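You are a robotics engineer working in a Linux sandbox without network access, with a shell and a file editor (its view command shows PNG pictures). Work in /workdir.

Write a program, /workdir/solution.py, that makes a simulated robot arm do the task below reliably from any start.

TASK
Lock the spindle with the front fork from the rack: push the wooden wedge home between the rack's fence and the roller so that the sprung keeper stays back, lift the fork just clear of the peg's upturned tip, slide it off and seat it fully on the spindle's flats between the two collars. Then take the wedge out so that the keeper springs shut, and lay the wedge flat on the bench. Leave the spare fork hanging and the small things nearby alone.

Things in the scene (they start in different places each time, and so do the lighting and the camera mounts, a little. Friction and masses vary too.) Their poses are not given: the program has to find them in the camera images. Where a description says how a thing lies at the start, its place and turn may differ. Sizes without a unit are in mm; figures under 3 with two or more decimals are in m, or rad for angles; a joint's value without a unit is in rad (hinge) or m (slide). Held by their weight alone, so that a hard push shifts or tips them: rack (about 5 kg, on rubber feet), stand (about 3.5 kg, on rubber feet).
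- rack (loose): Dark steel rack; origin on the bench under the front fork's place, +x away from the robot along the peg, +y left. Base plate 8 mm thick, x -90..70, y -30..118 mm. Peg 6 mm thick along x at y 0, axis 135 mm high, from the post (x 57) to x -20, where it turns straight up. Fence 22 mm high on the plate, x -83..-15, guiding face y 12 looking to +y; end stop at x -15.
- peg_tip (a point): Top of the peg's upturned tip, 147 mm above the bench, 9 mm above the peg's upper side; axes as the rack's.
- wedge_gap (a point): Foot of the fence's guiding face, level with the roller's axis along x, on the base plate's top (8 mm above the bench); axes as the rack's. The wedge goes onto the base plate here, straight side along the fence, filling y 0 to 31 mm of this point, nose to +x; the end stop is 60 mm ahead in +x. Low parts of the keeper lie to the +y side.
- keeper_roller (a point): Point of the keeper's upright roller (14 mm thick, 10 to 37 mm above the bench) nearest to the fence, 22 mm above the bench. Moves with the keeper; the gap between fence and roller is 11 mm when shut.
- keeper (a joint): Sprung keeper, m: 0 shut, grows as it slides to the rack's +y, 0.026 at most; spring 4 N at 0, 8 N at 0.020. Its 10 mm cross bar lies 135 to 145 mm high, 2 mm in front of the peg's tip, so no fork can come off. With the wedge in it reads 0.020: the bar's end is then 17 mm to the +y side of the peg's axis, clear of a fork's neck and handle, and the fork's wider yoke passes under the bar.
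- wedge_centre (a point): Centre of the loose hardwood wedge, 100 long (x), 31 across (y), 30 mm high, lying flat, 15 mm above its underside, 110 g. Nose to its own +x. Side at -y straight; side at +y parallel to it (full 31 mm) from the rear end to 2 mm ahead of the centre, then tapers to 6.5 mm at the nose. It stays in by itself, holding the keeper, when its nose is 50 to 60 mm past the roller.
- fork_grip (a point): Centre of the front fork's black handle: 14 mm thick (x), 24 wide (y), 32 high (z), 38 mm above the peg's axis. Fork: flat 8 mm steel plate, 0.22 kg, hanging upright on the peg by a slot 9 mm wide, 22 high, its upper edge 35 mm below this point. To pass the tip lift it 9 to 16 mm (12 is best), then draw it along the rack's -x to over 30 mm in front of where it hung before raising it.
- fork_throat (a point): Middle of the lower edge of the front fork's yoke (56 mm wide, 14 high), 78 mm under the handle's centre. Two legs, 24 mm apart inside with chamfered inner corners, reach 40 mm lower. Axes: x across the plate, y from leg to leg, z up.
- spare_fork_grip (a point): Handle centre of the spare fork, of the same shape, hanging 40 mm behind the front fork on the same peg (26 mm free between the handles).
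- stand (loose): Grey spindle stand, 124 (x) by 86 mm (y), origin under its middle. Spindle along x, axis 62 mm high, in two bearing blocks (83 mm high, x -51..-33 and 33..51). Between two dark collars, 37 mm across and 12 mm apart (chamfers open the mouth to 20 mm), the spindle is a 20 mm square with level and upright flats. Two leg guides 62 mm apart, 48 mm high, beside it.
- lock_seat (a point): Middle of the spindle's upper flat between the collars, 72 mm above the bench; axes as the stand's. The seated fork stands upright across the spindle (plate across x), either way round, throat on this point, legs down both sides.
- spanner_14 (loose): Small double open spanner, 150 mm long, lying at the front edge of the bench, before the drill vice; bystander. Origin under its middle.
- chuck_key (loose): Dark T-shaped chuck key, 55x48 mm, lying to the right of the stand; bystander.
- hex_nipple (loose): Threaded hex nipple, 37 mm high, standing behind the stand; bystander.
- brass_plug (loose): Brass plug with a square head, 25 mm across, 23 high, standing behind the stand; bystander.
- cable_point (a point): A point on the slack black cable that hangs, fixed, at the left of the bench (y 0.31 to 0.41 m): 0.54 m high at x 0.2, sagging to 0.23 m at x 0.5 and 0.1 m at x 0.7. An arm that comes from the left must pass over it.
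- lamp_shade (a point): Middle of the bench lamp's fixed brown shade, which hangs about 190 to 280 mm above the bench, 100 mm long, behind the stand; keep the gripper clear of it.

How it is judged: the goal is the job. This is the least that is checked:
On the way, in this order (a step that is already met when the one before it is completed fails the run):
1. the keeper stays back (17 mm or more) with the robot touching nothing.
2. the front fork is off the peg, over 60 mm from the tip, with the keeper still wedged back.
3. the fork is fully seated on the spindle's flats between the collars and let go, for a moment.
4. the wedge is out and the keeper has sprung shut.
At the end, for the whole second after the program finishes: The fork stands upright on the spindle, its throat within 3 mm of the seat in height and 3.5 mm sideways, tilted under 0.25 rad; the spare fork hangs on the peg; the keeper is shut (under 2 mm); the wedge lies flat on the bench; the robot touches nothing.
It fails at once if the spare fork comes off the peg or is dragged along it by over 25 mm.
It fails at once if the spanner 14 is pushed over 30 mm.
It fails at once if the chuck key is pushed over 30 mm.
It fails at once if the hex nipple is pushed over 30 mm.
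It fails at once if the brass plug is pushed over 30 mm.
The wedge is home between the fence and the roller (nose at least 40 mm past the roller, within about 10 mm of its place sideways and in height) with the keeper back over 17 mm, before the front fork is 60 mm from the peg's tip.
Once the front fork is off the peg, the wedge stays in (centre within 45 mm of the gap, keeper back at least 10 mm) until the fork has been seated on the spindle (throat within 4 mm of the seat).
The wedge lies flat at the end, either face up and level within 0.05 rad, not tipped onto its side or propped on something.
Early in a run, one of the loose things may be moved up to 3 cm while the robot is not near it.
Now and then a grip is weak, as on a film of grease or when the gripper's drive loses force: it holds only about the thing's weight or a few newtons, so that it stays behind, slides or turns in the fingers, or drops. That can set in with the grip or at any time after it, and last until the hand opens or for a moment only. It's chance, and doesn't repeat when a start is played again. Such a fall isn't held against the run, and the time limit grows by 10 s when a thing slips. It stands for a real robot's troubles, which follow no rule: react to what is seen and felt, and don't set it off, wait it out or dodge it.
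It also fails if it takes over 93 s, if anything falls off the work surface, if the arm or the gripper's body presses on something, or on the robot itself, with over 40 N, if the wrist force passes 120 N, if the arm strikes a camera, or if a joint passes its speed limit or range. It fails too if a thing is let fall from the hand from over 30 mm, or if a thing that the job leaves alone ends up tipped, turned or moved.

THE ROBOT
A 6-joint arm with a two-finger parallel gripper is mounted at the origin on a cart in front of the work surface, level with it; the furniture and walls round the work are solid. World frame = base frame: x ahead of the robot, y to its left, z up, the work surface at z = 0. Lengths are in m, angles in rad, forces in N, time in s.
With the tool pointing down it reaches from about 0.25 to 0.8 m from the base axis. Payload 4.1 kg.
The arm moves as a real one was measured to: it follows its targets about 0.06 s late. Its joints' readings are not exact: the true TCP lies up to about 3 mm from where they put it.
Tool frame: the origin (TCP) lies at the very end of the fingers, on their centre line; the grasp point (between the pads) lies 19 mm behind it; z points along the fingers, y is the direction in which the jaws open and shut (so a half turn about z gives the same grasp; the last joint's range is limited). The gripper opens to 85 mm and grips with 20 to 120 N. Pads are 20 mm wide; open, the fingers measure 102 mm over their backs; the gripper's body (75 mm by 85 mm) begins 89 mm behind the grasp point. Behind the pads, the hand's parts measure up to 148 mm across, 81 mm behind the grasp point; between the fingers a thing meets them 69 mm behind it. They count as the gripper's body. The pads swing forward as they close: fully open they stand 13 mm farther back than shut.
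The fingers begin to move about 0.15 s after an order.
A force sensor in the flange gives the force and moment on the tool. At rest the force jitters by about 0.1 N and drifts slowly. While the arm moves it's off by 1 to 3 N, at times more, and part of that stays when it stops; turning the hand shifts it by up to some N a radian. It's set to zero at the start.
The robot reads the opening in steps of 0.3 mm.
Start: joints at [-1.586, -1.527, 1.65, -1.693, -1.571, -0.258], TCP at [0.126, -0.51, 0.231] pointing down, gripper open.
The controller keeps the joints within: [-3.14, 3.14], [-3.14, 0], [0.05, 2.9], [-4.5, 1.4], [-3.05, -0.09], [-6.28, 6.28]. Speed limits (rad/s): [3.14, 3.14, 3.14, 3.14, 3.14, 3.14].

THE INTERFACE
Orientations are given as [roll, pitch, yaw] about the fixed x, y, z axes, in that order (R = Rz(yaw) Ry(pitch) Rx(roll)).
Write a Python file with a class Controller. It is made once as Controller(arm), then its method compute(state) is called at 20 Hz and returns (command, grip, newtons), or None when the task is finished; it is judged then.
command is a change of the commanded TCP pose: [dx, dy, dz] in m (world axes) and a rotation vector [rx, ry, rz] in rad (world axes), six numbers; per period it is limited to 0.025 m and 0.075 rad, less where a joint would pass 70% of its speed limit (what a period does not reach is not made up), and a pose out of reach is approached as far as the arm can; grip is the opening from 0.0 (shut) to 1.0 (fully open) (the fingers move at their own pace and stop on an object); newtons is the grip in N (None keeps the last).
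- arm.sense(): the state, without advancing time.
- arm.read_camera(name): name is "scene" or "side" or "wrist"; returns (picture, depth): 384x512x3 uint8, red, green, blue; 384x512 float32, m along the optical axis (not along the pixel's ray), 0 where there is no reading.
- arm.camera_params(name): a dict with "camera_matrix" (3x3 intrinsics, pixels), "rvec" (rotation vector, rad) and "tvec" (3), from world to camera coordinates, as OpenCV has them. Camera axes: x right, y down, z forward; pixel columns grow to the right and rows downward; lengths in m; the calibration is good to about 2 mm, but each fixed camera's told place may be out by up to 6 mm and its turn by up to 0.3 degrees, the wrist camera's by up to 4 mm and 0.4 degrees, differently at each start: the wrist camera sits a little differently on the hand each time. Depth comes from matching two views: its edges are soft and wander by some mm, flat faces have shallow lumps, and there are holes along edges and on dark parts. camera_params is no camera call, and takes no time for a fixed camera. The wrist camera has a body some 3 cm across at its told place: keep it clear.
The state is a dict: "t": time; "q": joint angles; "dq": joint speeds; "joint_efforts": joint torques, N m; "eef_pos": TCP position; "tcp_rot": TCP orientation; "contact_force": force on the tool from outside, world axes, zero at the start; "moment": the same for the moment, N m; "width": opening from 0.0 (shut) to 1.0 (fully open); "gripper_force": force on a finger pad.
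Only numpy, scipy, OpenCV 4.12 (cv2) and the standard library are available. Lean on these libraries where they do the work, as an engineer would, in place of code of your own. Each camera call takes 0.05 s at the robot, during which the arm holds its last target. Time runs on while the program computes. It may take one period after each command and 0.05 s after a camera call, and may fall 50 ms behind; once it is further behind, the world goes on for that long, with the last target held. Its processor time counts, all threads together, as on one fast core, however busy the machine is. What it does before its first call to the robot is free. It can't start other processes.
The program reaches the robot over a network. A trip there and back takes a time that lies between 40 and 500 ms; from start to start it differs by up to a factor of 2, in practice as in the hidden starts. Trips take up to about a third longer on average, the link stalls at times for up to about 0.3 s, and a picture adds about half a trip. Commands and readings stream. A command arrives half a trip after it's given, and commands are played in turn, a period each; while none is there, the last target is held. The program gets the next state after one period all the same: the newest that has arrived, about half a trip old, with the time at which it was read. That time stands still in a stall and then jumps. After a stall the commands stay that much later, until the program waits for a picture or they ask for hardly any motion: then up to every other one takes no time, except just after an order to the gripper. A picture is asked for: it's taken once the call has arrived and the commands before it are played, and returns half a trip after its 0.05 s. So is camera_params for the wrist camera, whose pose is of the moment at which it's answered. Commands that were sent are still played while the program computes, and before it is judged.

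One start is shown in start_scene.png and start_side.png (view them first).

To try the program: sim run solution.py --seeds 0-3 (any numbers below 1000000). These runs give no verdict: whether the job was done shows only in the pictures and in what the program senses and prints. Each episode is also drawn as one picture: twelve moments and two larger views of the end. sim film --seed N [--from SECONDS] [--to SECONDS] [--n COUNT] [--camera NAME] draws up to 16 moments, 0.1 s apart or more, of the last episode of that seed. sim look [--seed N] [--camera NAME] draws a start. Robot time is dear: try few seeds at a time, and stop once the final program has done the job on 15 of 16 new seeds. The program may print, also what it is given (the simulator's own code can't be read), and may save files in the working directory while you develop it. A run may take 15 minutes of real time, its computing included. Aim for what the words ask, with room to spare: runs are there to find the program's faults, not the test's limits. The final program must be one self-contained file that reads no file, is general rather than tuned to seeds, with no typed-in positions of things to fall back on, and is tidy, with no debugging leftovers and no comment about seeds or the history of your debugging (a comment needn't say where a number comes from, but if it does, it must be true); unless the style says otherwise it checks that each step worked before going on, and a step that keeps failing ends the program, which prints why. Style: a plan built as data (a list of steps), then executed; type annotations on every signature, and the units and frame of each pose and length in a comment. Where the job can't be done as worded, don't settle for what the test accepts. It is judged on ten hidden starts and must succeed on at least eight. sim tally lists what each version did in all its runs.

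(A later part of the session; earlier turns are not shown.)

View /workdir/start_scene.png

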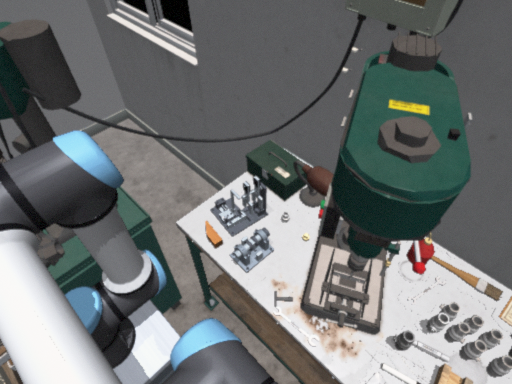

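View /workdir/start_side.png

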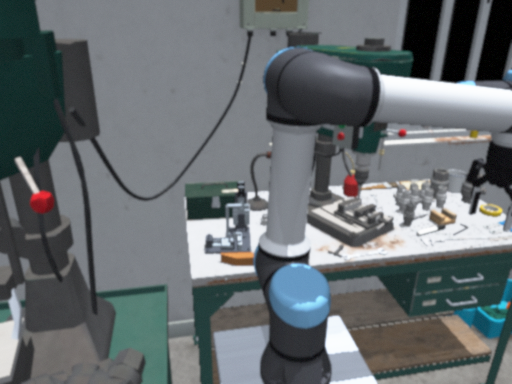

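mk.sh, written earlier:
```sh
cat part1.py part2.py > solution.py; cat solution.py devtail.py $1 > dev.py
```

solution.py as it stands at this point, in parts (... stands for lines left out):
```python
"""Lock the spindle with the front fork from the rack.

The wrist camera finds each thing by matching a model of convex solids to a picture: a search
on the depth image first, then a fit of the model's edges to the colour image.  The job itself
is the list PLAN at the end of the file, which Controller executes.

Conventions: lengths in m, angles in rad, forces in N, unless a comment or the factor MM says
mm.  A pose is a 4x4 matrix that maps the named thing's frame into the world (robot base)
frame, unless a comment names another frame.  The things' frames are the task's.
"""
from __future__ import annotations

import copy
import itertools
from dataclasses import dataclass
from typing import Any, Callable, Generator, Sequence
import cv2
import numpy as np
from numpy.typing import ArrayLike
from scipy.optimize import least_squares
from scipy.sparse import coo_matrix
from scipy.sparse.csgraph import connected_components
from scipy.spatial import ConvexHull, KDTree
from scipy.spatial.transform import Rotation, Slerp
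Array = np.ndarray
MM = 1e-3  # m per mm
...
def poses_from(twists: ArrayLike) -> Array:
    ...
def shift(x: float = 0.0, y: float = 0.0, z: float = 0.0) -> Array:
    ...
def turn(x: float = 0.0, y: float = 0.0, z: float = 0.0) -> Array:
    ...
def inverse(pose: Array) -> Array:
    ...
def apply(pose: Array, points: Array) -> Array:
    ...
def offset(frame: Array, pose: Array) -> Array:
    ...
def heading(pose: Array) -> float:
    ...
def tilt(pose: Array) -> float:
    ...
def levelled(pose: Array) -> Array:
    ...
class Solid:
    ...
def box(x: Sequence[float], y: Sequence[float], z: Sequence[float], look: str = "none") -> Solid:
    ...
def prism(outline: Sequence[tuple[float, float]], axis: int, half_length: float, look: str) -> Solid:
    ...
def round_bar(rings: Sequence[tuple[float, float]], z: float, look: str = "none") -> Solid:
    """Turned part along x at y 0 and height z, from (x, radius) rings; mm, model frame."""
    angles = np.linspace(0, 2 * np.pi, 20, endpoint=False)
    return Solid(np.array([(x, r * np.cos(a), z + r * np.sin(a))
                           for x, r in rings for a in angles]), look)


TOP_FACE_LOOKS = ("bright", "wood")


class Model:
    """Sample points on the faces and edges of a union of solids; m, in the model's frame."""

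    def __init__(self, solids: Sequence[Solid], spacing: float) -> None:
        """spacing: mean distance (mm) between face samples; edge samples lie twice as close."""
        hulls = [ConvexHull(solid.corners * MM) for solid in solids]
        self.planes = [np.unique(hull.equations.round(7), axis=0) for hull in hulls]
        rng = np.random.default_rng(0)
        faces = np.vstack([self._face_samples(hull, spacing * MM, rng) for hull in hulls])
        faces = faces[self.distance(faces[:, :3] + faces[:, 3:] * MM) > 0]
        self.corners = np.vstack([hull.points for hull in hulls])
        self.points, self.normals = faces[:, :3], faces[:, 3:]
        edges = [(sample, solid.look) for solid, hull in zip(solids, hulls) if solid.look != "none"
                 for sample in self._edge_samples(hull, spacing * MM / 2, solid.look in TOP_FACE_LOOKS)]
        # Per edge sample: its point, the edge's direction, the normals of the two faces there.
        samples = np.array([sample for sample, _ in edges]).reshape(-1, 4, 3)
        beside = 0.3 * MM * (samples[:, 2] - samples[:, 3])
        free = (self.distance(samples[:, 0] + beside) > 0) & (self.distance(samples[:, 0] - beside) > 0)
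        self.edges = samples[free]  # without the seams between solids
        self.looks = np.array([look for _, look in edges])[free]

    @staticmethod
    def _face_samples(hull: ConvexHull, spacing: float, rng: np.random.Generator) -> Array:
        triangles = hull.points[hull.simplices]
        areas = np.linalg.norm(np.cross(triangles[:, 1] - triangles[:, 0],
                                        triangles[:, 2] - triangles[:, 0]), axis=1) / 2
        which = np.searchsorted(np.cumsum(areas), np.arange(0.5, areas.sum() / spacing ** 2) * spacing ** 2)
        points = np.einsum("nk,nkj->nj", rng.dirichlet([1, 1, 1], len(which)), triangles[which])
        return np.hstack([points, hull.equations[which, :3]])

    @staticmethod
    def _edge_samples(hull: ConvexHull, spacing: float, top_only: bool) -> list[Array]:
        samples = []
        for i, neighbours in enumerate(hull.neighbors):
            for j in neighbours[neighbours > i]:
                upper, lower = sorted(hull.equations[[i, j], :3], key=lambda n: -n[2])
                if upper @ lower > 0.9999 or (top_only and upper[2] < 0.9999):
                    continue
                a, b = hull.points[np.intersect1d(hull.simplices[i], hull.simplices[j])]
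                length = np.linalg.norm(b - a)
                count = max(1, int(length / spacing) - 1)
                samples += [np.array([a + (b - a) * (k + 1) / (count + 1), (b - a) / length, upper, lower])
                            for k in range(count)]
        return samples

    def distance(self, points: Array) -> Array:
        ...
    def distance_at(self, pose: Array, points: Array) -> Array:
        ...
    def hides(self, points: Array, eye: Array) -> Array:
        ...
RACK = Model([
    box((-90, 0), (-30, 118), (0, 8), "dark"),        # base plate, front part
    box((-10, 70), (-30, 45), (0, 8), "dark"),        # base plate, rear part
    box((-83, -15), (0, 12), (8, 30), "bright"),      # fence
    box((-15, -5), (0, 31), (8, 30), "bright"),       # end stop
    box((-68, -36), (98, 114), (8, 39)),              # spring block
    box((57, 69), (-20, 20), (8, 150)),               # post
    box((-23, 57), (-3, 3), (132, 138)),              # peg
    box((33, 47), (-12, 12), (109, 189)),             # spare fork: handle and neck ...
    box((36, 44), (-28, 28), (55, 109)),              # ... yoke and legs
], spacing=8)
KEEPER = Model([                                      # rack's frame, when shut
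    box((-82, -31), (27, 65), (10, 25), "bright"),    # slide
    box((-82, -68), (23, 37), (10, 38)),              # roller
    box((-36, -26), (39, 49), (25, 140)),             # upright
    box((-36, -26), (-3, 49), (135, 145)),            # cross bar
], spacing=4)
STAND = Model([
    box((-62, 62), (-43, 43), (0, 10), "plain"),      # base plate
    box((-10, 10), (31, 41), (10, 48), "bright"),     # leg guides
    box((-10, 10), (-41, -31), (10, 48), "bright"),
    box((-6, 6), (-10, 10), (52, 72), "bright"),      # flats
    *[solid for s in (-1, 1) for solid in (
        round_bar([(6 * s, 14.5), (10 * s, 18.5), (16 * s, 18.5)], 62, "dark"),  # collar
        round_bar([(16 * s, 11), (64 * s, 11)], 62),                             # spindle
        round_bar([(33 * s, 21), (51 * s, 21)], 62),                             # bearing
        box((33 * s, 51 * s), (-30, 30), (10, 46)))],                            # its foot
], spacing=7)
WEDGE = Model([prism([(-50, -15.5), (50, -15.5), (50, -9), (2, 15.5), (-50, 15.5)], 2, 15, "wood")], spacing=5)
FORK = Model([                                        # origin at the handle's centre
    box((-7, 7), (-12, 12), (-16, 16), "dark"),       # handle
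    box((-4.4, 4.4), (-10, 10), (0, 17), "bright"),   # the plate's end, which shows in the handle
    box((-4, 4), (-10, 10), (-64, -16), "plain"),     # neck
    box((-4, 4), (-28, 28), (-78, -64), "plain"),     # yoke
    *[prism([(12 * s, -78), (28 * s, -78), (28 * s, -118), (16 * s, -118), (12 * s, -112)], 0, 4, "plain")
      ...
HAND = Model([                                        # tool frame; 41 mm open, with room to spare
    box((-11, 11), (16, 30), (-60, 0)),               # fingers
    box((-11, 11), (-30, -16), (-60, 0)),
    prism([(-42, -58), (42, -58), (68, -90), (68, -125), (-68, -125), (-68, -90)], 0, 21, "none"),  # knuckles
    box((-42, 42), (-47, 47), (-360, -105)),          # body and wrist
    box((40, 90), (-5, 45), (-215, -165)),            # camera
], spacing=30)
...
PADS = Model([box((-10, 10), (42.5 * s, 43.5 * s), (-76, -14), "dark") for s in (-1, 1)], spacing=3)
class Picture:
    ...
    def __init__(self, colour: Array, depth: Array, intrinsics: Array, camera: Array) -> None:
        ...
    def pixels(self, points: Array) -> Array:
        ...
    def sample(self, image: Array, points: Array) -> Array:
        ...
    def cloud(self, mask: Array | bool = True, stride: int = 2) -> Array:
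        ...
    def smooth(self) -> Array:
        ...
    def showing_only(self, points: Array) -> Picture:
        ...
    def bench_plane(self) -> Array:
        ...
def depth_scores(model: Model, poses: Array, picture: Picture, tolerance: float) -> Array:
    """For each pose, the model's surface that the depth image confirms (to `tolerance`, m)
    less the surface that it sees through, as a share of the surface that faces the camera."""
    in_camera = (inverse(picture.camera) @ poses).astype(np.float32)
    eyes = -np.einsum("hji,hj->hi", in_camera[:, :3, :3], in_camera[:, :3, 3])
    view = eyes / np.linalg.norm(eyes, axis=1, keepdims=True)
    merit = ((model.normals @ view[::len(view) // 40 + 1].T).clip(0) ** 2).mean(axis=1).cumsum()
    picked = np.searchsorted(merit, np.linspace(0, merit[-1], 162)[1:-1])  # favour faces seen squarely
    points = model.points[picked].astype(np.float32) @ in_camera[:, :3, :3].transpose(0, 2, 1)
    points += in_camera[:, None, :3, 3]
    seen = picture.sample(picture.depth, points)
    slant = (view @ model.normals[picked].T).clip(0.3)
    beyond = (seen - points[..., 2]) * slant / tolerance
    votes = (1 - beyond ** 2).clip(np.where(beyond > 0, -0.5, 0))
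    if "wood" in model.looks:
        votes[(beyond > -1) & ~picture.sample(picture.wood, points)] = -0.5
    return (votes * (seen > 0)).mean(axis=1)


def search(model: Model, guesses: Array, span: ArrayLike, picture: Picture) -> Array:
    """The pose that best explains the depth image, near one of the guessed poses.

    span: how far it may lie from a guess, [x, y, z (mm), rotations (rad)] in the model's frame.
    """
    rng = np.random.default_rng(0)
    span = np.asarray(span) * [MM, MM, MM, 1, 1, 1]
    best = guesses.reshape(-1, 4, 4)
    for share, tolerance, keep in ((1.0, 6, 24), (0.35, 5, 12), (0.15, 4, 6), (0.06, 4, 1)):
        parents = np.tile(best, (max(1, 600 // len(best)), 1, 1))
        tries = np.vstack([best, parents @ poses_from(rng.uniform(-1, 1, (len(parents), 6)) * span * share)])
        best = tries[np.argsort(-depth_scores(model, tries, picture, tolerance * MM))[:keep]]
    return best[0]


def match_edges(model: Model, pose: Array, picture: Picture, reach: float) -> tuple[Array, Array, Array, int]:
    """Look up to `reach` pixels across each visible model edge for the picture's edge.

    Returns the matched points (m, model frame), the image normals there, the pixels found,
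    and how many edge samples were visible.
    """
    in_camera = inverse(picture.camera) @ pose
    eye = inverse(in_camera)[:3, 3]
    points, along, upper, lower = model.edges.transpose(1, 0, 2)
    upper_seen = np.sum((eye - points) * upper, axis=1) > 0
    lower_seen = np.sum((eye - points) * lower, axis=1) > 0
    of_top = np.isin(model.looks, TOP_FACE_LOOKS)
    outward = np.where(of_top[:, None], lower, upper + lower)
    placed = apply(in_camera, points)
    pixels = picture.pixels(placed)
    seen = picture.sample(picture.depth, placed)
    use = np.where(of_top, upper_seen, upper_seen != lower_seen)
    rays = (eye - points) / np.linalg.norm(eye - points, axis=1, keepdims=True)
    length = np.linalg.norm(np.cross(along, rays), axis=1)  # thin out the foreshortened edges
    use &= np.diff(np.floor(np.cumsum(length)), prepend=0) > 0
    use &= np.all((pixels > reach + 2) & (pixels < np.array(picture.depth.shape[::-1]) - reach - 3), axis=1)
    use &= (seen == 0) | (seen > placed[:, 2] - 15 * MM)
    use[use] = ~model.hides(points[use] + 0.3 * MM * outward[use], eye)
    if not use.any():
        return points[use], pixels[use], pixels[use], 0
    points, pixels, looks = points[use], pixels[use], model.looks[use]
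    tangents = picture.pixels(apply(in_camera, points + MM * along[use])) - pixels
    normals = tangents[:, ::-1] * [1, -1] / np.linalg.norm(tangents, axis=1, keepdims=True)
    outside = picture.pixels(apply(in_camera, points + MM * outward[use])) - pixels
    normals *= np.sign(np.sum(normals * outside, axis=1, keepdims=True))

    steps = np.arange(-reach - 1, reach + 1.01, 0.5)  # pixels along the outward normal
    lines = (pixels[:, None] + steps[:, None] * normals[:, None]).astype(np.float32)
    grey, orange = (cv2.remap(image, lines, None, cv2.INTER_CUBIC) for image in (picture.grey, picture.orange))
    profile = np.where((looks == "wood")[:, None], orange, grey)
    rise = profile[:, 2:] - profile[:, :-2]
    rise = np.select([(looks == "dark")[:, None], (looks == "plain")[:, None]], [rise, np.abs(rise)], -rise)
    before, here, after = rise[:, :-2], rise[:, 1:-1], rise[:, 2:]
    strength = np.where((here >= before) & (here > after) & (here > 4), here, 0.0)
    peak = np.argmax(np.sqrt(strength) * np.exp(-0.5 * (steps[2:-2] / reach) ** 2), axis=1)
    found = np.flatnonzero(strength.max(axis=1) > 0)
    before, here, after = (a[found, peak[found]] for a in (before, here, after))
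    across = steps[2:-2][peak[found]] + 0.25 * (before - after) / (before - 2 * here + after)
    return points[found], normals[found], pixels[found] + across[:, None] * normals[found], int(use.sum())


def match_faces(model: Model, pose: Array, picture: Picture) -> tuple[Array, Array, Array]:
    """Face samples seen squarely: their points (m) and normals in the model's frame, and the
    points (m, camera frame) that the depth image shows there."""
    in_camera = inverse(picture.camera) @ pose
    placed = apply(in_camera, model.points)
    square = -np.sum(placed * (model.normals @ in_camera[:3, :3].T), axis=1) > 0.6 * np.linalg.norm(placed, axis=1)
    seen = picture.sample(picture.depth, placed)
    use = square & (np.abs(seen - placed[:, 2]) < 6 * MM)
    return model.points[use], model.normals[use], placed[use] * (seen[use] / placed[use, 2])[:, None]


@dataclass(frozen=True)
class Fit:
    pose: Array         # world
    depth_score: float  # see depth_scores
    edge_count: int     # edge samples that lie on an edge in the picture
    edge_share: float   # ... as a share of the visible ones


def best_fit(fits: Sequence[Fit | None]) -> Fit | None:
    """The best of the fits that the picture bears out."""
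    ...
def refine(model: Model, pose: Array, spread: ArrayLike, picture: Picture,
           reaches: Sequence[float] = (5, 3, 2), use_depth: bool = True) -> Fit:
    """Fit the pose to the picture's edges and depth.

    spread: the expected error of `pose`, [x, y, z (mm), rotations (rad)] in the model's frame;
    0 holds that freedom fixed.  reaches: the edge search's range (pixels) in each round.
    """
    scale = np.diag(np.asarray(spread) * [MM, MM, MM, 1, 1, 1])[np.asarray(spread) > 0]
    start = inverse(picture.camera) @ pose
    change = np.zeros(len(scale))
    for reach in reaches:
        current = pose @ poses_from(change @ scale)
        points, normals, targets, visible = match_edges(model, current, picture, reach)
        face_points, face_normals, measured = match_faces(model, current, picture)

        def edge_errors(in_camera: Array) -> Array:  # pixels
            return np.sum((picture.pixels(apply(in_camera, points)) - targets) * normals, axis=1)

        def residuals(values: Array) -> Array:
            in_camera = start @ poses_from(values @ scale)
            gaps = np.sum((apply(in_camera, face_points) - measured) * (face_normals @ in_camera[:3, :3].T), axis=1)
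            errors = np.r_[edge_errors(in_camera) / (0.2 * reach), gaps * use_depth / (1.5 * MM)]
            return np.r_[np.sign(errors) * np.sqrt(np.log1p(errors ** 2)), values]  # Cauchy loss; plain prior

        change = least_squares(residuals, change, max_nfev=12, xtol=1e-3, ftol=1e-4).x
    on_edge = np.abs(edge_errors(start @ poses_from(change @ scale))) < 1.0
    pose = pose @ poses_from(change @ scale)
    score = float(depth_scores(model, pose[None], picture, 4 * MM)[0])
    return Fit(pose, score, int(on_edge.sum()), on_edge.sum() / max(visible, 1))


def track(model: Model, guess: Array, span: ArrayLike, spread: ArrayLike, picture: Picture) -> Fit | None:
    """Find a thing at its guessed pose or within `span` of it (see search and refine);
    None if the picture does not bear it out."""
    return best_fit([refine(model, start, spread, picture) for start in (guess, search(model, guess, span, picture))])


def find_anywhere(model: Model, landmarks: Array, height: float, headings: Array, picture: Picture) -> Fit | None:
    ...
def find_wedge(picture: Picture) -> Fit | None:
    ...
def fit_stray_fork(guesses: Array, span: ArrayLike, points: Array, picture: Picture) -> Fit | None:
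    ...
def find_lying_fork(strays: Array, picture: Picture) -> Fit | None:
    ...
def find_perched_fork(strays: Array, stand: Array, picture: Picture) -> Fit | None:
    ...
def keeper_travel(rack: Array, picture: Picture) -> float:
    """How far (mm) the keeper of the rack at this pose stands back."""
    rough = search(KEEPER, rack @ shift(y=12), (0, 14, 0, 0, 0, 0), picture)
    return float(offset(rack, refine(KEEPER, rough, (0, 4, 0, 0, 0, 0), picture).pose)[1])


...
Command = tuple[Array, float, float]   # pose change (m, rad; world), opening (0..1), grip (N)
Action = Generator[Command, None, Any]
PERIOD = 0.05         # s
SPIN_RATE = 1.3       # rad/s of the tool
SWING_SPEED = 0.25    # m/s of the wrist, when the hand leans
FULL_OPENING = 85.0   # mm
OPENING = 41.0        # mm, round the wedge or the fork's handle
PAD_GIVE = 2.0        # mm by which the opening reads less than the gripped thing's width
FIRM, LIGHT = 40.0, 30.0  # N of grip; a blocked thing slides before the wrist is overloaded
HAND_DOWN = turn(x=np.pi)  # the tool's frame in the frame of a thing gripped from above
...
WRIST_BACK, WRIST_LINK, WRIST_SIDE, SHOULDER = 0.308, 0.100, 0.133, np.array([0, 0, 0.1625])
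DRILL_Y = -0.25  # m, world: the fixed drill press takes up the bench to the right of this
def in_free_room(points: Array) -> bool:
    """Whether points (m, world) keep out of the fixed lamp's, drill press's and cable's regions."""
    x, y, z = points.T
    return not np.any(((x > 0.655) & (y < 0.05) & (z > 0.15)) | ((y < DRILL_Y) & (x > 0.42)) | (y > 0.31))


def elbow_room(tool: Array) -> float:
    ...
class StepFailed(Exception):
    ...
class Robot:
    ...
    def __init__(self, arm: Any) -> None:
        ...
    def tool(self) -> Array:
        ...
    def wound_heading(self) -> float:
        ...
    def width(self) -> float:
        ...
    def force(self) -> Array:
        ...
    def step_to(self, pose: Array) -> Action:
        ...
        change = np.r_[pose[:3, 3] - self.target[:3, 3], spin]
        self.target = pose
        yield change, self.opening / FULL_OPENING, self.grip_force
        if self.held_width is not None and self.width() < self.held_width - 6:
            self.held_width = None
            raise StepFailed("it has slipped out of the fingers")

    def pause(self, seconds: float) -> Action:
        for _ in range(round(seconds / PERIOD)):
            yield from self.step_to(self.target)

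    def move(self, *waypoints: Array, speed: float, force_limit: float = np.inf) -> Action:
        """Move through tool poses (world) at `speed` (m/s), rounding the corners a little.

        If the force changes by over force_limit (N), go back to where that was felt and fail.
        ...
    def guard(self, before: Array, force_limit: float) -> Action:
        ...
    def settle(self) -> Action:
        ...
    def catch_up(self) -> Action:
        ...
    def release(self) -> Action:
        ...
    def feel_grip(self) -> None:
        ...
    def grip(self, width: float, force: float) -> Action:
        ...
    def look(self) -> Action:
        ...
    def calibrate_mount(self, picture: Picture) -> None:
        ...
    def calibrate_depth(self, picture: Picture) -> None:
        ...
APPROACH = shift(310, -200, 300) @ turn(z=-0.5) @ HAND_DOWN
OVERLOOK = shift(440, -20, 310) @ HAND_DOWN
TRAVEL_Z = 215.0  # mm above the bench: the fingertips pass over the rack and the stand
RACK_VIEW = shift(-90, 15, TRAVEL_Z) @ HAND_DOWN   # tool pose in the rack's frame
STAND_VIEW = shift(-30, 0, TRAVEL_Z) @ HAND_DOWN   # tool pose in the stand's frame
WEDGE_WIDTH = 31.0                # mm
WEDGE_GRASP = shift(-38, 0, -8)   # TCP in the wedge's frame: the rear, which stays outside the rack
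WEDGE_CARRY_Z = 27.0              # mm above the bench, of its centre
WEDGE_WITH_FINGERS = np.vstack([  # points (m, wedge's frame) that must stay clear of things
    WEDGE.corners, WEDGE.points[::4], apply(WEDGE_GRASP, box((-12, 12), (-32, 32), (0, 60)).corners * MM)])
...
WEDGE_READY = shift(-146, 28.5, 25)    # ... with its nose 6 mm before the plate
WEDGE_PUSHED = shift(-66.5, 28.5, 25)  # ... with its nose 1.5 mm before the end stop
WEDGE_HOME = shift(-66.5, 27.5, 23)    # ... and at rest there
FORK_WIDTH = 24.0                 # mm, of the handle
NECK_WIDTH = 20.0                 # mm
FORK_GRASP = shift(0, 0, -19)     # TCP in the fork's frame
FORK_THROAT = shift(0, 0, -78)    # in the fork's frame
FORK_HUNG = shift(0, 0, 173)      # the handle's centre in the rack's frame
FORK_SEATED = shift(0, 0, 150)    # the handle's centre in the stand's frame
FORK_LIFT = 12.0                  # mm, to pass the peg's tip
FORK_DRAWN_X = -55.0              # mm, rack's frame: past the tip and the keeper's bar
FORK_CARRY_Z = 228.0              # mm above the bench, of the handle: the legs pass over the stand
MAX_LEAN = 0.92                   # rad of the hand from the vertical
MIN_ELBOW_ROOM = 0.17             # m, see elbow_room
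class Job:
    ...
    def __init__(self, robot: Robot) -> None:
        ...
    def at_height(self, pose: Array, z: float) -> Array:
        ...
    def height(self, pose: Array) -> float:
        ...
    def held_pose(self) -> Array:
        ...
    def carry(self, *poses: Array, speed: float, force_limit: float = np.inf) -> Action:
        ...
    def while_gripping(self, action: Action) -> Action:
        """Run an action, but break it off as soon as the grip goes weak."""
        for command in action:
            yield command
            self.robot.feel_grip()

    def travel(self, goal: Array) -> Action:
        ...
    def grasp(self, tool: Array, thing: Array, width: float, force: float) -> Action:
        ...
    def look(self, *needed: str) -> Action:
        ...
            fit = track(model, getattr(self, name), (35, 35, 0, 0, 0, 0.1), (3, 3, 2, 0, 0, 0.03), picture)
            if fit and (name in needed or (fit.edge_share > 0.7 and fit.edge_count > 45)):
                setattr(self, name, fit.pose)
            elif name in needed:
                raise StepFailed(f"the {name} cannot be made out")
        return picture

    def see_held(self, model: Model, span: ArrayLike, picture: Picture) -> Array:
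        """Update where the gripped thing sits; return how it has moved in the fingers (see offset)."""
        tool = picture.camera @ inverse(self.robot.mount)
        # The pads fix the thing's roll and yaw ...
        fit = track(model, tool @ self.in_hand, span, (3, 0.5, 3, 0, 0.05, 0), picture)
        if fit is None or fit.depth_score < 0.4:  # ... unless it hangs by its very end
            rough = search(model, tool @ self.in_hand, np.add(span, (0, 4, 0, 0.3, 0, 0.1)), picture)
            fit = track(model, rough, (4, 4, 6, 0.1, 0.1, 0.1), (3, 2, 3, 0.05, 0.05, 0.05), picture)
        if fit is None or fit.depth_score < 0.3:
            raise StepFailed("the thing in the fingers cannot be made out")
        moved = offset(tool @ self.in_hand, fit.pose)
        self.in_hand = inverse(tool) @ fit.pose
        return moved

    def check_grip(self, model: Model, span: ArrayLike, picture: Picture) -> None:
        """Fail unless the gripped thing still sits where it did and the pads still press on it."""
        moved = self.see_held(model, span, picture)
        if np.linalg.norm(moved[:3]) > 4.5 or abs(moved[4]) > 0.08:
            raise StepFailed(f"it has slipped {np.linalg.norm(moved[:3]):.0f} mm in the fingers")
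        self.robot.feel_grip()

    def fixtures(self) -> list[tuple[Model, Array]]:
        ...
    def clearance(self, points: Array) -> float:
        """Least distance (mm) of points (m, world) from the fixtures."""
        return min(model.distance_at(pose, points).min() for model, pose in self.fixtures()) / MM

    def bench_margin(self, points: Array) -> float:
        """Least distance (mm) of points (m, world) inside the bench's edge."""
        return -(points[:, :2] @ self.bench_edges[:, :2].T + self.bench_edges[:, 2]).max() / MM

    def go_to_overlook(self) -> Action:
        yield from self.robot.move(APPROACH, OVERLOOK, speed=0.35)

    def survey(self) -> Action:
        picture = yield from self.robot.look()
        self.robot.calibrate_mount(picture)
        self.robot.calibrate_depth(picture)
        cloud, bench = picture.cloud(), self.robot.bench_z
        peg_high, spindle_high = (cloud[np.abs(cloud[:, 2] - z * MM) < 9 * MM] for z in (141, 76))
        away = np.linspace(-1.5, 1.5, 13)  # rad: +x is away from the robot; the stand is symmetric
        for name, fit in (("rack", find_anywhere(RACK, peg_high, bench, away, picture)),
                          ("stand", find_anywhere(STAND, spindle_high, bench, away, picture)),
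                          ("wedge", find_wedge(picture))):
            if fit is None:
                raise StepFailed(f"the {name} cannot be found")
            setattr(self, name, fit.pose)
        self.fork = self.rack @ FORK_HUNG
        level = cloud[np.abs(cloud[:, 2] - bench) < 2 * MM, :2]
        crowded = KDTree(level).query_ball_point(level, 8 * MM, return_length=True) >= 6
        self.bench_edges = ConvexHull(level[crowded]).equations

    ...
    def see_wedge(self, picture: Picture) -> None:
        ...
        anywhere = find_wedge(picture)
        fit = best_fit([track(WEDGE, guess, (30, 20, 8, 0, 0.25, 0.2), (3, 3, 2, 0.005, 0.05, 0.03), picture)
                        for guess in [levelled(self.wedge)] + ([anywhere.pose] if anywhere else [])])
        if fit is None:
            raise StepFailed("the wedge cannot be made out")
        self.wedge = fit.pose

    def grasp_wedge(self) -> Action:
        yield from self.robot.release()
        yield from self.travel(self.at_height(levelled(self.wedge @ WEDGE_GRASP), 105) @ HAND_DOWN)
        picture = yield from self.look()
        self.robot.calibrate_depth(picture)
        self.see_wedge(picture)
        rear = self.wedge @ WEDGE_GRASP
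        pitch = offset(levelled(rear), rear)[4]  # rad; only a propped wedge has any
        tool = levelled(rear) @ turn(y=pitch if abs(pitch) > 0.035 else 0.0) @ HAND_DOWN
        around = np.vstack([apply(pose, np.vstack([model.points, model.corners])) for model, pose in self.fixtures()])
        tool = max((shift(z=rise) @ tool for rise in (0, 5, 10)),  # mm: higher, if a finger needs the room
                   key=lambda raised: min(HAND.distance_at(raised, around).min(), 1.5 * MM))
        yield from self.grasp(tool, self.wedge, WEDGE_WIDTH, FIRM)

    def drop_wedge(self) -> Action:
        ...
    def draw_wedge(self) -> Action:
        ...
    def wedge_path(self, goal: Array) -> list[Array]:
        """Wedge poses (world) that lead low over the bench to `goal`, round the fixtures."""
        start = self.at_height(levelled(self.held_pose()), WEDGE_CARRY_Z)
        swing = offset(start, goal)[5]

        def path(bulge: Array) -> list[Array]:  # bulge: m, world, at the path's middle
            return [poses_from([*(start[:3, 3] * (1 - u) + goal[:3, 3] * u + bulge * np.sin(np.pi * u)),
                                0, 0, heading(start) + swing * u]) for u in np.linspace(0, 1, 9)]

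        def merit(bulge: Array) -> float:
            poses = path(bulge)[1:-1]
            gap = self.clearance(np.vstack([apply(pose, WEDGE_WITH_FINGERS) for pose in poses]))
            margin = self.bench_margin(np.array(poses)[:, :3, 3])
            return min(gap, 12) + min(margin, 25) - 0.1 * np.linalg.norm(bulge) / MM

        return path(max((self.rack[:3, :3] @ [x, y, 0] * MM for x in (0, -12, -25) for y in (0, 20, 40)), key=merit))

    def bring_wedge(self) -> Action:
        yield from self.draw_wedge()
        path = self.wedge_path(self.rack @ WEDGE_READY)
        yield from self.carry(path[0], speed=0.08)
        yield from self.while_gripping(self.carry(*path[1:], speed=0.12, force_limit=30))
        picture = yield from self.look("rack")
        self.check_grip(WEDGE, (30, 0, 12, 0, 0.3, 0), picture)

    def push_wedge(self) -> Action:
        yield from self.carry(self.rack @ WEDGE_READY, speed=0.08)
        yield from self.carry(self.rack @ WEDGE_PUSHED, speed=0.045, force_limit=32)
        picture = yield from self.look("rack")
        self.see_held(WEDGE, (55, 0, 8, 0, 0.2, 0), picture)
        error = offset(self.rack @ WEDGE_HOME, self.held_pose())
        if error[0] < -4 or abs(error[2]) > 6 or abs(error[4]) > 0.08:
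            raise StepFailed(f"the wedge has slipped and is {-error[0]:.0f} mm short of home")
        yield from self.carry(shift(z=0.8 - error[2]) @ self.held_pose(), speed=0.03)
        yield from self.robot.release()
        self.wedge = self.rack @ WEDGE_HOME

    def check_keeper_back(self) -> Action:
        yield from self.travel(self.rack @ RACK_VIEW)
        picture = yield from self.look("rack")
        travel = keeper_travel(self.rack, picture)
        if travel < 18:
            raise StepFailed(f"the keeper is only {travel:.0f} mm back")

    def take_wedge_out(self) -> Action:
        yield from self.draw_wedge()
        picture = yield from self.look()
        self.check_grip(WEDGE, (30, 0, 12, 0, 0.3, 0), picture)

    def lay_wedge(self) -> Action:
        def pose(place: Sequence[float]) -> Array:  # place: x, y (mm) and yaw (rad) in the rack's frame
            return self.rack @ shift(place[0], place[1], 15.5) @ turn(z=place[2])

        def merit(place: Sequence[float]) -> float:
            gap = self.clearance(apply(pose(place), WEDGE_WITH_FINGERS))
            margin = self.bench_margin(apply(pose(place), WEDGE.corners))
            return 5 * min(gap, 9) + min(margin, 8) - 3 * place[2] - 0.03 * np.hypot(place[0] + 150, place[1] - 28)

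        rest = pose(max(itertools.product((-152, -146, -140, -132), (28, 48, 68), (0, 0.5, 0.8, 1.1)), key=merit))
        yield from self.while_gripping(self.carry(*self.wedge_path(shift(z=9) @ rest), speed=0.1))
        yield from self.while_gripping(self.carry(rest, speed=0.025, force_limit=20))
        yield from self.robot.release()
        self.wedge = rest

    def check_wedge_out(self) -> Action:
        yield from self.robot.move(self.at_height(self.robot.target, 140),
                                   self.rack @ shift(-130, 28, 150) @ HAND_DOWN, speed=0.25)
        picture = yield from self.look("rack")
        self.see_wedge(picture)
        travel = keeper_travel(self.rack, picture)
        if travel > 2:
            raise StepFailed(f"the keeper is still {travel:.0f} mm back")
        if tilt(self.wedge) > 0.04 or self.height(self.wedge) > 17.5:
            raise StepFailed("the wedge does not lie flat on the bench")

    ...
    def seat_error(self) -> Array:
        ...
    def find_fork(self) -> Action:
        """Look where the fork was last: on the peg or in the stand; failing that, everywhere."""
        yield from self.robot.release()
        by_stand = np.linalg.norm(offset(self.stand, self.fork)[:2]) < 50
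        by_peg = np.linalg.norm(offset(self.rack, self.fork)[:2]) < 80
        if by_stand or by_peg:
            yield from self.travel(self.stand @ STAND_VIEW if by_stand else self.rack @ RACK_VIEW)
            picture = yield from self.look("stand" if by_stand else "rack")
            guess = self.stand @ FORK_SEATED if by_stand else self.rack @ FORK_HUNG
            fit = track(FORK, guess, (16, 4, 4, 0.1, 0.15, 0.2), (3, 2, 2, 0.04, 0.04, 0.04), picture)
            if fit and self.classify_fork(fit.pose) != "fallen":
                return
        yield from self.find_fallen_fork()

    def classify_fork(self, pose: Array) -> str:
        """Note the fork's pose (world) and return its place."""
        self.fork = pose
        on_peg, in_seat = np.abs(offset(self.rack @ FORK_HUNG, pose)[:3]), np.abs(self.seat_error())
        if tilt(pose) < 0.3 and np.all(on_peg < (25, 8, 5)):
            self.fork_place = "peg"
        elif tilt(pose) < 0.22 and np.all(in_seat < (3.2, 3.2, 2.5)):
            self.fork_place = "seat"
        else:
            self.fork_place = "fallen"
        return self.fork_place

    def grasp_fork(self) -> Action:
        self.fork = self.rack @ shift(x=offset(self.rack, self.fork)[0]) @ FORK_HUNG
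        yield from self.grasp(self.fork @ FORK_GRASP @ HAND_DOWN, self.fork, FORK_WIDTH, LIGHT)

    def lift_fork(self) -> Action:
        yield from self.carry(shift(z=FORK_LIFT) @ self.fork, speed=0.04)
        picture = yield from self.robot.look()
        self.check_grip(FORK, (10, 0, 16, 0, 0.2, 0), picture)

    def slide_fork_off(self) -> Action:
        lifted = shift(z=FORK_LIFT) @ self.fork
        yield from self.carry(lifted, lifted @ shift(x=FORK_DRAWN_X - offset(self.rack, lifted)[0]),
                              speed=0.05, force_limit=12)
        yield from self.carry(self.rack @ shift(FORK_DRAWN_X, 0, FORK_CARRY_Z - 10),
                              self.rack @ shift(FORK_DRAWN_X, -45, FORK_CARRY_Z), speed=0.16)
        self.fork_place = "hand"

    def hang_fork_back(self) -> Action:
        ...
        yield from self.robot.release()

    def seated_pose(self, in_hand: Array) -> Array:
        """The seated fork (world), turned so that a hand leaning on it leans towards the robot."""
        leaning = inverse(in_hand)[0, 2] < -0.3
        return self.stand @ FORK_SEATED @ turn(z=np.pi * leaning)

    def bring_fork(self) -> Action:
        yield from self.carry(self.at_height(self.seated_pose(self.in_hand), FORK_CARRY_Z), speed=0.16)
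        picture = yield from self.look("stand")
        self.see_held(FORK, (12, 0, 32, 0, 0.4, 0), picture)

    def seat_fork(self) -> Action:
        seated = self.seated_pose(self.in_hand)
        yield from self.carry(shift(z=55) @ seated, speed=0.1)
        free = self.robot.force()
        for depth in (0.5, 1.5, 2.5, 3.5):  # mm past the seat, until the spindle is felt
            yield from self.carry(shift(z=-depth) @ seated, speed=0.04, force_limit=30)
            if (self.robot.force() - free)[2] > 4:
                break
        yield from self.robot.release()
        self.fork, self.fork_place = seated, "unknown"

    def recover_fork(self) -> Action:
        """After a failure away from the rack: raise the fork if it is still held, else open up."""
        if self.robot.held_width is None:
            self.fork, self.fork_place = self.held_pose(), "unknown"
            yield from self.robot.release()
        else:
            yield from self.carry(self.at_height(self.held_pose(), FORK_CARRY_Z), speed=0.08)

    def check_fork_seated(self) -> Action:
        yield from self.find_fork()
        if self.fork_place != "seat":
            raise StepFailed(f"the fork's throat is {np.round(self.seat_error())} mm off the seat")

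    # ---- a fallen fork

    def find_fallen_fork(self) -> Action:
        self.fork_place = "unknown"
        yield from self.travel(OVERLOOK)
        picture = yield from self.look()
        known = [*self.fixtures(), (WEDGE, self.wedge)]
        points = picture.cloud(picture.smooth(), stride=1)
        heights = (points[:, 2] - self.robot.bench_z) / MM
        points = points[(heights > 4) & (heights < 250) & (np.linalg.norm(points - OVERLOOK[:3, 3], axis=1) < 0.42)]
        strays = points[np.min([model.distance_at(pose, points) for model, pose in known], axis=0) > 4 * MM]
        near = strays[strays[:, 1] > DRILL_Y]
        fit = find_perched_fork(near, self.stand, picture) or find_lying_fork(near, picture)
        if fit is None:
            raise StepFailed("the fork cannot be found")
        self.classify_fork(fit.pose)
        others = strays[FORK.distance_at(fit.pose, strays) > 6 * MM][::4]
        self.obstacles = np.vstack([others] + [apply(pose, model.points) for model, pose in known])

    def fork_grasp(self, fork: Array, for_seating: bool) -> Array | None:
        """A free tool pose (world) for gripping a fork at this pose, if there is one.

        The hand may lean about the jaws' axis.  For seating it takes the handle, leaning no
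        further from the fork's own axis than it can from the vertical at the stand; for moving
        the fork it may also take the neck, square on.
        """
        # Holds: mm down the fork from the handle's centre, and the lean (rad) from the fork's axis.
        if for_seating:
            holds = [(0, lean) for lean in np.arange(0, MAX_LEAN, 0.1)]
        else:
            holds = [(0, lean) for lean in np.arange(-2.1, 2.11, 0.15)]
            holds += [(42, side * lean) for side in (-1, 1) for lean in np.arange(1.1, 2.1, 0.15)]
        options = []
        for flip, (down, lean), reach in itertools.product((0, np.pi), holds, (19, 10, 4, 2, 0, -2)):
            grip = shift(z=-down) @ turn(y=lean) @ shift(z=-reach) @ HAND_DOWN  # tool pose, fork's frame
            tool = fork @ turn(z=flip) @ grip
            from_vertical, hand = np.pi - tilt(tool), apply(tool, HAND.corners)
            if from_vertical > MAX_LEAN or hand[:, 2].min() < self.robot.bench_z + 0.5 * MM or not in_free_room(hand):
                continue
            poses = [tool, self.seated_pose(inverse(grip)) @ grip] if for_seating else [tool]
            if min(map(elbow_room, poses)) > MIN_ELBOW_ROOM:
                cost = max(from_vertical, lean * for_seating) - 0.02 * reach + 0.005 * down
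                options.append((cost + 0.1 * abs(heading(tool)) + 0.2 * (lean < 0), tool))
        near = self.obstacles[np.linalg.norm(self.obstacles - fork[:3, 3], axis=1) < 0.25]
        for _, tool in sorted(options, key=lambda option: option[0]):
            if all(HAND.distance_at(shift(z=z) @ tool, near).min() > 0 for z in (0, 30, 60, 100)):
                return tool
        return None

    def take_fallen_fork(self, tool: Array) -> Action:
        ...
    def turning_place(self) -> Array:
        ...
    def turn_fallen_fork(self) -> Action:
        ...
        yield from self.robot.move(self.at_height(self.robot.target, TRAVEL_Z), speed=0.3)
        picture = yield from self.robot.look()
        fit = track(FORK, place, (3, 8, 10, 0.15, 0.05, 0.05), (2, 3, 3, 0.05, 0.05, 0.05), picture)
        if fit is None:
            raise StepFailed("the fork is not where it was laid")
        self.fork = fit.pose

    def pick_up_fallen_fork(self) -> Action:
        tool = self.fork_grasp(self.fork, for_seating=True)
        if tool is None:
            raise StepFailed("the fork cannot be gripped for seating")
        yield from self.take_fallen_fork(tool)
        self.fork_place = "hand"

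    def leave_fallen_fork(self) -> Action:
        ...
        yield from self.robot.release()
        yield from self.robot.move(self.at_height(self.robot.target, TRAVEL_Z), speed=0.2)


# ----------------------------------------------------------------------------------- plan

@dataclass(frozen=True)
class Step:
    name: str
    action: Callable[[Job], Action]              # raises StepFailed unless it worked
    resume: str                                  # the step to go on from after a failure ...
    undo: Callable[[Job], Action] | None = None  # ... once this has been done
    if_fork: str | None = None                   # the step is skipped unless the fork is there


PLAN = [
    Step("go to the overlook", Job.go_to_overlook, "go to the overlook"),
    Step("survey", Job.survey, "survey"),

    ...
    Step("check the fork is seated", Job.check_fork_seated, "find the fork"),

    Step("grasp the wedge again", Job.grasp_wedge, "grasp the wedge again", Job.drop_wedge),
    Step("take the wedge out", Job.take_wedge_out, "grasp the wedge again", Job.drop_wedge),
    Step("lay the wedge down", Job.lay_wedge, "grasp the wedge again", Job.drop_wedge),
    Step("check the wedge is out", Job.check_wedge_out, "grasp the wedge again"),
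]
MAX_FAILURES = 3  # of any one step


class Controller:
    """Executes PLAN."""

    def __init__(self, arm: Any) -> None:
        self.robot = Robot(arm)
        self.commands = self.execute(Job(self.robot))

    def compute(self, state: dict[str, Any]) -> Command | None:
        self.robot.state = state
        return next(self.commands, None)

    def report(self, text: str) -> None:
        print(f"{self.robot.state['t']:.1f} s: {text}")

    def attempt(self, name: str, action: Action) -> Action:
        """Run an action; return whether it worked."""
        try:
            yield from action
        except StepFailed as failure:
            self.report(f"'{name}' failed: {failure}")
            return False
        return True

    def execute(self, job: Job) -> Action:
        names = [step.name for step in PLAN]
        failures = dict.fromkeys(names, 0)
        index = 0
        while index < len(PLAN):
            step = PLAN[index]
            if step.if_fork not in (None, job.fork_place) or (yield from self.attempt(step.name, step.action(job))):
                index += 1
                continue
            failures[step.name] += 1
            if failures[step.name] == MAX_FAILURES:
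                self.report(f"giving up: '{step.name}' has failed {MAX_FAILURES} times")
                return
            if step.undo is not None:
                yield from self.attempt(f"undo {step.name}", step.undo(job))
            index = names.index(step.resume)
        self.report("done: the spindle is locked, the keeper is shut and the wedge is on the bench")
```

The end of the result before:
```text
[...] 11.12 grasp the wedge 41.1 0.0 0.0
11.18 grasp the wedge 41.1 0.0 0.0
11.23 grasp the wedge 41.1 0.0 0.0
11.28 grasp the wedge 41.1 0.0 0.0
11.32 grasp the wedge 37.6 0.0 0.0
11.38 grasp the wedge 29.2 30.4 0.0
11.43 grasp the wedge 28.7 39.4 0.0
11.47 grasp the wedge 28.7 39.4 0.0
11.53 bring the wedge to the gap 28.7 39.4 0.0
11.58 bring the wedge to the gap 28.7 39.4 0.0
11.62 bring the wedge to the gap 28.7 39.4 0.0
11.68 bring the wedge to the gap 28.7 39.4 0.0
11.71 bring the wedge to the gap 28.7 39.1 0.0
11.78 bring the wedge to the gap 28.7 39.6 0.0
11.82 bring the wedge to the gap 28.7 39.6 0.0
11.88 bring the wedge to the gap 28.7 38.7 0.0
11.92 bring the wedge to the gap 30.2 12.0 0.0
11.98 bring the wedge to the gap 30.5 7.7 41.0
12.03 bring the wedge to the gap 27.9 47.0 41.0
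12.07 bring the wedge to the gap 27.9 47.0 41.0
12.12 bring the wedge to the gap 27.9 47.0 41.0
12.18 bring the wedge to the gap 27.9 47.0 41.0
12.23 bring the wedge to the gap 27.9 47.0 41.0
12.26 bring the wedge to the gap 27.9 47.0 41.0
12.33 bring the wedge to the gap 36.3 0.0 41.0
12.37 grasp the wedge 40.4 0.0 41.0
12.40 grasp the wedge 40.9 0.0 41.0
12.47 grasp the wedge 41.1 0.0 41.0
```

```bash
cd /workdir && cp part1.py part1.bak && cp part2.py part2.bak && python3 - <<'E'
def edit(fn, pairs):
    s=open(fn).read()
    for a,b in pairs:
        assert s.count(a)==1,(s.count(a),a)
        s=s.replace(a,b)
    open(fn,'w').write(s)

edit('part1.py',[
('''Conventions: lengths in m, angles in rad, forces in N, unless a comment or the factor MM says
mm.  A pose is a 4x4 matrix that maps the named thing's frame into the world (robot base)
frame, unless a comment names another frame.  The things' frames are the task's.
''','''Conventions: a pose is a 4x4 matrix (m) that maps the named thing's frame into the world (robot
base) frame, unless a comment names another frame; the things' frames are the task's.  Points
are in m, angles in rad, speeds in m/s, forces in N.  Sizes written as figures are in mm: the
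arguments of shift(), the results of offset(), heights above the bench, clearances, gripper
openings, and every figure multiplied by MM.
'''),
('''    def _face_samples(hull: ConvexHull, spacing: float, rng: np.random.Generator) -> Array:
''','''    def _face_samples(hull: ConvexHull, spacing: float, rng: np.random.Generator) -> Array:
        """Rows of [point (m), normal] about `spacing` (m) apart; model frame."""
'''),
('''    def _edge_samples(hull: ConvexHull, spacing: float, top_only: bool) -> list[Array]:
''','''    def _edge_samples(hull: ConvexHull, spacing: float, top_only: bool) -> list[Array]:
        """[point (m), direction, upper face's normal, lower face's] every `spacing` (m); model frame."""
'''),
('''class Fit:
''','''class Fit:
    """A model's pose and how well a picture bears it out."""
'''),
('''    """For each pose, the model's surface that the depth image confirms (to `tolerance`, m)
''','''    """For each pose (world), the model's surface that the depth image confirms (to `tolerance`, m)
'''),
('''    """The pose that best explains the depth image, near one of the guessed poses.
''','''    """The pose (world) that best explains the depth image, near one of the guessed poses (world).
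'''),
('''    for share, tolerance, keep in ((1.0, 6, 24), (0.35, 5, 12), (0.15, 4, 6), (0.06, 4, 1)):
''','''    for share, tolerance, keep in ((1.0, 6, 24), (0.35, 5, 12), (0.15, 4, 6), (0.06, 4, 1)):  # tolerance: mm
'''),
('''    """Look up to `reach` pixels across each visible model edge for the picture's edge.
''','''    """Look up to `reach` pixels across each visible edge of the model at `pose` (world) for the picture's edge.
'''),
('''    """Face samples seen squarely: their points (m) and normals in the model's frame, and the
    points (m, camera frame) that the depth image shows there."""
''','''    """Face samples seen squarely with the model at `pose` (world): their points (m) and normals
    in the model's frame, and the points (m, camera frame) that the depth image shows there."""
'''),
('''    """Fit the pose to the picture's edges and depth.
''','''    """Fit the pose (world) to the picture's edges and depth.
'''),
('''    """Find a thing at its guessed pose or within `span` of it (see search and refine);
''','''    """Find a thing at its guessed pose (world) or within `span` of it (see search and refine);
'''),
])

edit('part2.py',[
('''    """How far (mm) the keeper of the rack at this pose stands back."""''','''    """How far (mm) the keeper of the rack at this pose (world) stands back."""'''),
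('''    x, y, z = points.T
    lamp''','''    x, y, z = points.T  # m, as are their bounds below
    lamp'''),
('''    def pause(self, seconds: float) -> Action:
''','''    def pause(self, seconds: float) -> Action:
        """Hold the target."""
'''),
('''        """Run an action, but break it off''','''        """Run an action, but break it off'''),
('''    def see_held(self, model: Model, span: ArrayLike, picture: Picture) -> Array:
''','''    def see_held(self, model: Model, span: ArrayLike, picture: Picture) -> Array:
'''),
('''        """Fail unless the gripped thing still sits where it did and the pads still press on it."""
        moved = self.see_held(model, span, picture)
''','''        """Fail unless the gripped thing still sits where it did and the pads still press on it."""
        moved = self.see_held(model, span, picture)  # mm and rad, the thing's frame
'''),
('''    def go_to_overlook(self) -> Action:
        yield from self.robot.move(APPROACH, OVERLOOK, speed=0.35)

    def survey(self) -> Action:
''','''    def go_to_overlook(self) -> Action:
        """Bring the hand from its start to where the camera sees the whole work area."""
        yield from self.robot.move(APPROACH, OVERLOOK, speed=0.35)
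        yield from self.robot.settle()
        miss = np.linalg.norm(offset(OVERLOOK, self.robot.tool())[:3])  # mm
        if miss > 30:
            raise StepFailed(f"the hand has stopped {miss:.0f} mm short")

    def survey(self) -> Action:
        """Calibrate the camera, and find the rack, the stand, the wedge and the bench's edge."""
'''),
('''        peg_high, spindle_high = (cloud[np.abs(cloud[:, 2] - z * MM) < 9 * MM] for z in (141, 76))
''','''        peg_high, spindle_high = (cloud[np.abs(cloud[:, 2] - z * MM) < 9 * MM] for z in (141, 76))  # m, world
'''),
('''    def grasp_wedge(self) -> Action:
''','''    def grasp_wedge(self) -> Action:
        """Look at the wedge from 105 mm above the bench, and grip its rear."""
'''),
('''        return path(max((self.rack''','''        # The bulges tried are in mm along the rack's axes.
        return path(max((self.rack'''),
('''        def merit(bulge: Array) -> float:
''','''        def merit(bulge: Array) -> float:  # mm of room, less a share of the detour
'''),
('''    def bring_wedge(self) -> Action:
''','''    def bring_wedge(self) -> Action:
        """Carry the wedge to WEDGE_READY, and see that it has not slipped."""
'''),
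('''    def push_wedge(self) -> Action:
''','''    def push_wedge(self) -> Action:
        """Push the wedge along the fence, see that it is home, set it down and let go."""
'''),
('''        error = offset(self.rack @ WEDGE_HOME, self.held_pose())
''','''        error = offset(self.rack @ WEDGE_HOME, self.held_pose())  # mm and rad, rack's axes
'''),
('''    def check_keeper_back(self) -> Action:
''','''    def check_keeper_back(self) -> Action:
        """With the hand away, see that the wedge holds the keeper back."""
'''),
('''        travel = keeper_travel(self.rack, picture)
        if travel < 18:''','''        travel = keeper_travel(self.rack, picture)  # mm
        if travel < 18:'''),
('''    def take_wedge_out(self) -> Action:
''','''    def take_wedge_out(self) -> Action:
        """Draw the wedge out of the rack, and see that it has come along."""
'''),
('''    def lay_wedge(self) -> Action:
''','''    def lay_wedge(self) -> Action:
        """Lay the wedge before the rack, clear of the fixtures and of the bench's edge."""
'''),
('''        def merit(place: Sequence[float]) -> float:
''','''        def merit(place: Sequence[float]) -> float:  # mm of room, less shares of the turn and the way
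'''),
('''    def check_wedge_out(self) -> Action:
''','''    def check_wedge_out(self) -> Action:
        """Raise the hand, and see that the keeper is shut and the wedge lies flat."""
'''),
('''        travel = keeper_travel(self.rack, picture)
        if travel > 2:''','''        travel = keeper_travel(self.rack, picture)  # mm
        if travel > 2:'''),
('''        by_stand = np.linalg.norm(offset(self.stand, self.fork)[:2]) < 50
        by_peg = np.linalg.norm(offset(self.rack, self.fork)[:2]) < 80
''','''        by_stand = np.linalg.norm(offset(self.stand, self.fork)[:2]) < 50  # mm
        by_peg = np.linalg.norm(offset(self.rack, self.fork)[:2]) < 80     # mm
'''),
('''np.abs(self.seat_error())
        if tilt''','''np.abs(self.seat_error())  # mm
        if tilt'''),
('''        return bool(drill_gap(camera[:3, 3]) < 45)
''','''        return bool(drill_gap(camera[:3, 3]) < 45)  # mm
'''),
('''    def grasp_fork(self) -> Action:
        x = offset(self.rack, self.fork)[0]
''','''    def grasp_fork(self) -> Action:
        """Grip the hanging fork's handle, with the hand the way round that it must be at the stand."""
        x = offset(self.rack, self.fork)[0]  # mm along the peg
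'''),
('''    def lift_fork(self) -> Action:
''','''    def lift_fork(self) -> Action:
        """Lift the fork to pass the peg's tip, and see that it has come along."""
'''),
('''    def slide_fork_off(self) -> Action:
''','''    def slide_fork_off(self) -> Action:
        """Draw the fork over the tip, feeling for a catch, then raise it and move it aside."""
'''),
('''    def bring_fork(self) -> Action:
''','''    def bring_fork(self) -> Action:
        """Carry the fork over the stand, and see both in one picture."""
'''),
('''    def seat_fork(self) -> Action:
''','''    def seat_fork(self) -> Action:
        """Lower the fork between the collars until it bears on the flat, and let go."""
'''),
('''    def check_fork_seated(self) -> Action:
''','''    def check_fork_seated(self) -> Action:
        """With the hand away, see that the fork stands on its seat."""
'''),
('''    def find_fallen_fork(self) -> Action:
''','''    def find_fallen_fork(self) -> Action:
        """Find the fork among what the known things do not explain, and note what lies round it."""
'''),
('''        heights = (points[:, 2] - self.robot.bench_z) / MM
        points = points[(heights > 4) & (heights < 250) & (np.linalg.norm(points - OVERLOOK[:3, 3], axis=1) < 0.42)]
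''','''        heights = (points[:, 2] - self.robot.bench_z) / MM  # mm above the bench
        ranges = np.linalg.norm(points - OVERLOOK[:3, 3], axis=1) / MM  # mm from the TCP
        points = points[(heights > 4) & (heights < 250) & (ranges < 420)]
'''),
('''        """A free tool pose (world) for gripping a fork at this pose, if there is one.''','''        """A free tool pose (world) for gripping a fork at this pose (world), if there is one.'''),
('''(19, 10, 4, 2, 0, -2)):
''','''(19, 10, 4, 2, 0, -2)):  # reach: mm
'''),
('''axis=1) < 0.25]
''','''axis=1) < 250 * MM]
'''),
('''    def pick_up_fallen_fork(self) -> Action:
''','''    def pick_up_fallen_fork(self) -> Action:
        """Grip the fallen fork's handle so that it can be seated, and raise it."""
'''),
('''class Step:
''','''class Step:
    """One entry of the plan."""
'''),
('MAX_FAILURES = 3','MAX_FAILURES = 4'),
('''    def compute(self, state: dict[str, Any]) -> Command | None:
''','''    def compute(self, state: dict[str, Any]) -> Command | None:
        """The next period's command, or None once the plan has ended."""
'''),
('''    def report(self, text: str) -> None:
''','''    def report(self, text: str) -> None:
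        """Print a line with the robot's time."""
'''),
('''    def execute(self, job: Job) -> Action:
''','''    def execute(self, job: Job) -> Action:
        """Run the steps in turn; after a failure undo and resume, until one step has failed too often."""
'''),
])
E
sh mk.sh; awk 'length>120{print FILENAME": "FNR": "length}' solution.py; python3 - <<'E'
import ast
src=open('/workdir/solution.py').read()
t=ast.parse(src)
for n in ast.walk(t):
    if isinstance(n,ast.FunctionDef):
        if n.returns is None or any(a.annotation is None and a.arg!='self' for a in n.args.args+n.args.kwonlyargs+([n.args.vararg] if n.args.vararg else [])): print('unannot',n.name)
import re,collections
names=collections.Counter(re.findall(r'[A-Za-z_]\w*',src))
for n in ast.walk(t):
    if isinstance(n,(ast.FunctionDef,ast.ClassDef)) and names[n.name]<2: print('unused',n.name)
    if isinstance(n,ast.Name) and isinstance(n.ctx,ast.Store) and names[n.id]<2: print('unused',n.id)
    if isinstance(n,ast.alias) and names[(n.asname or n.name)]<2: print('unused import',n.name)
E
python3 -m pyflakes solution.py 2>&1 | head
```

```text
unused import annotations
unused compute
```

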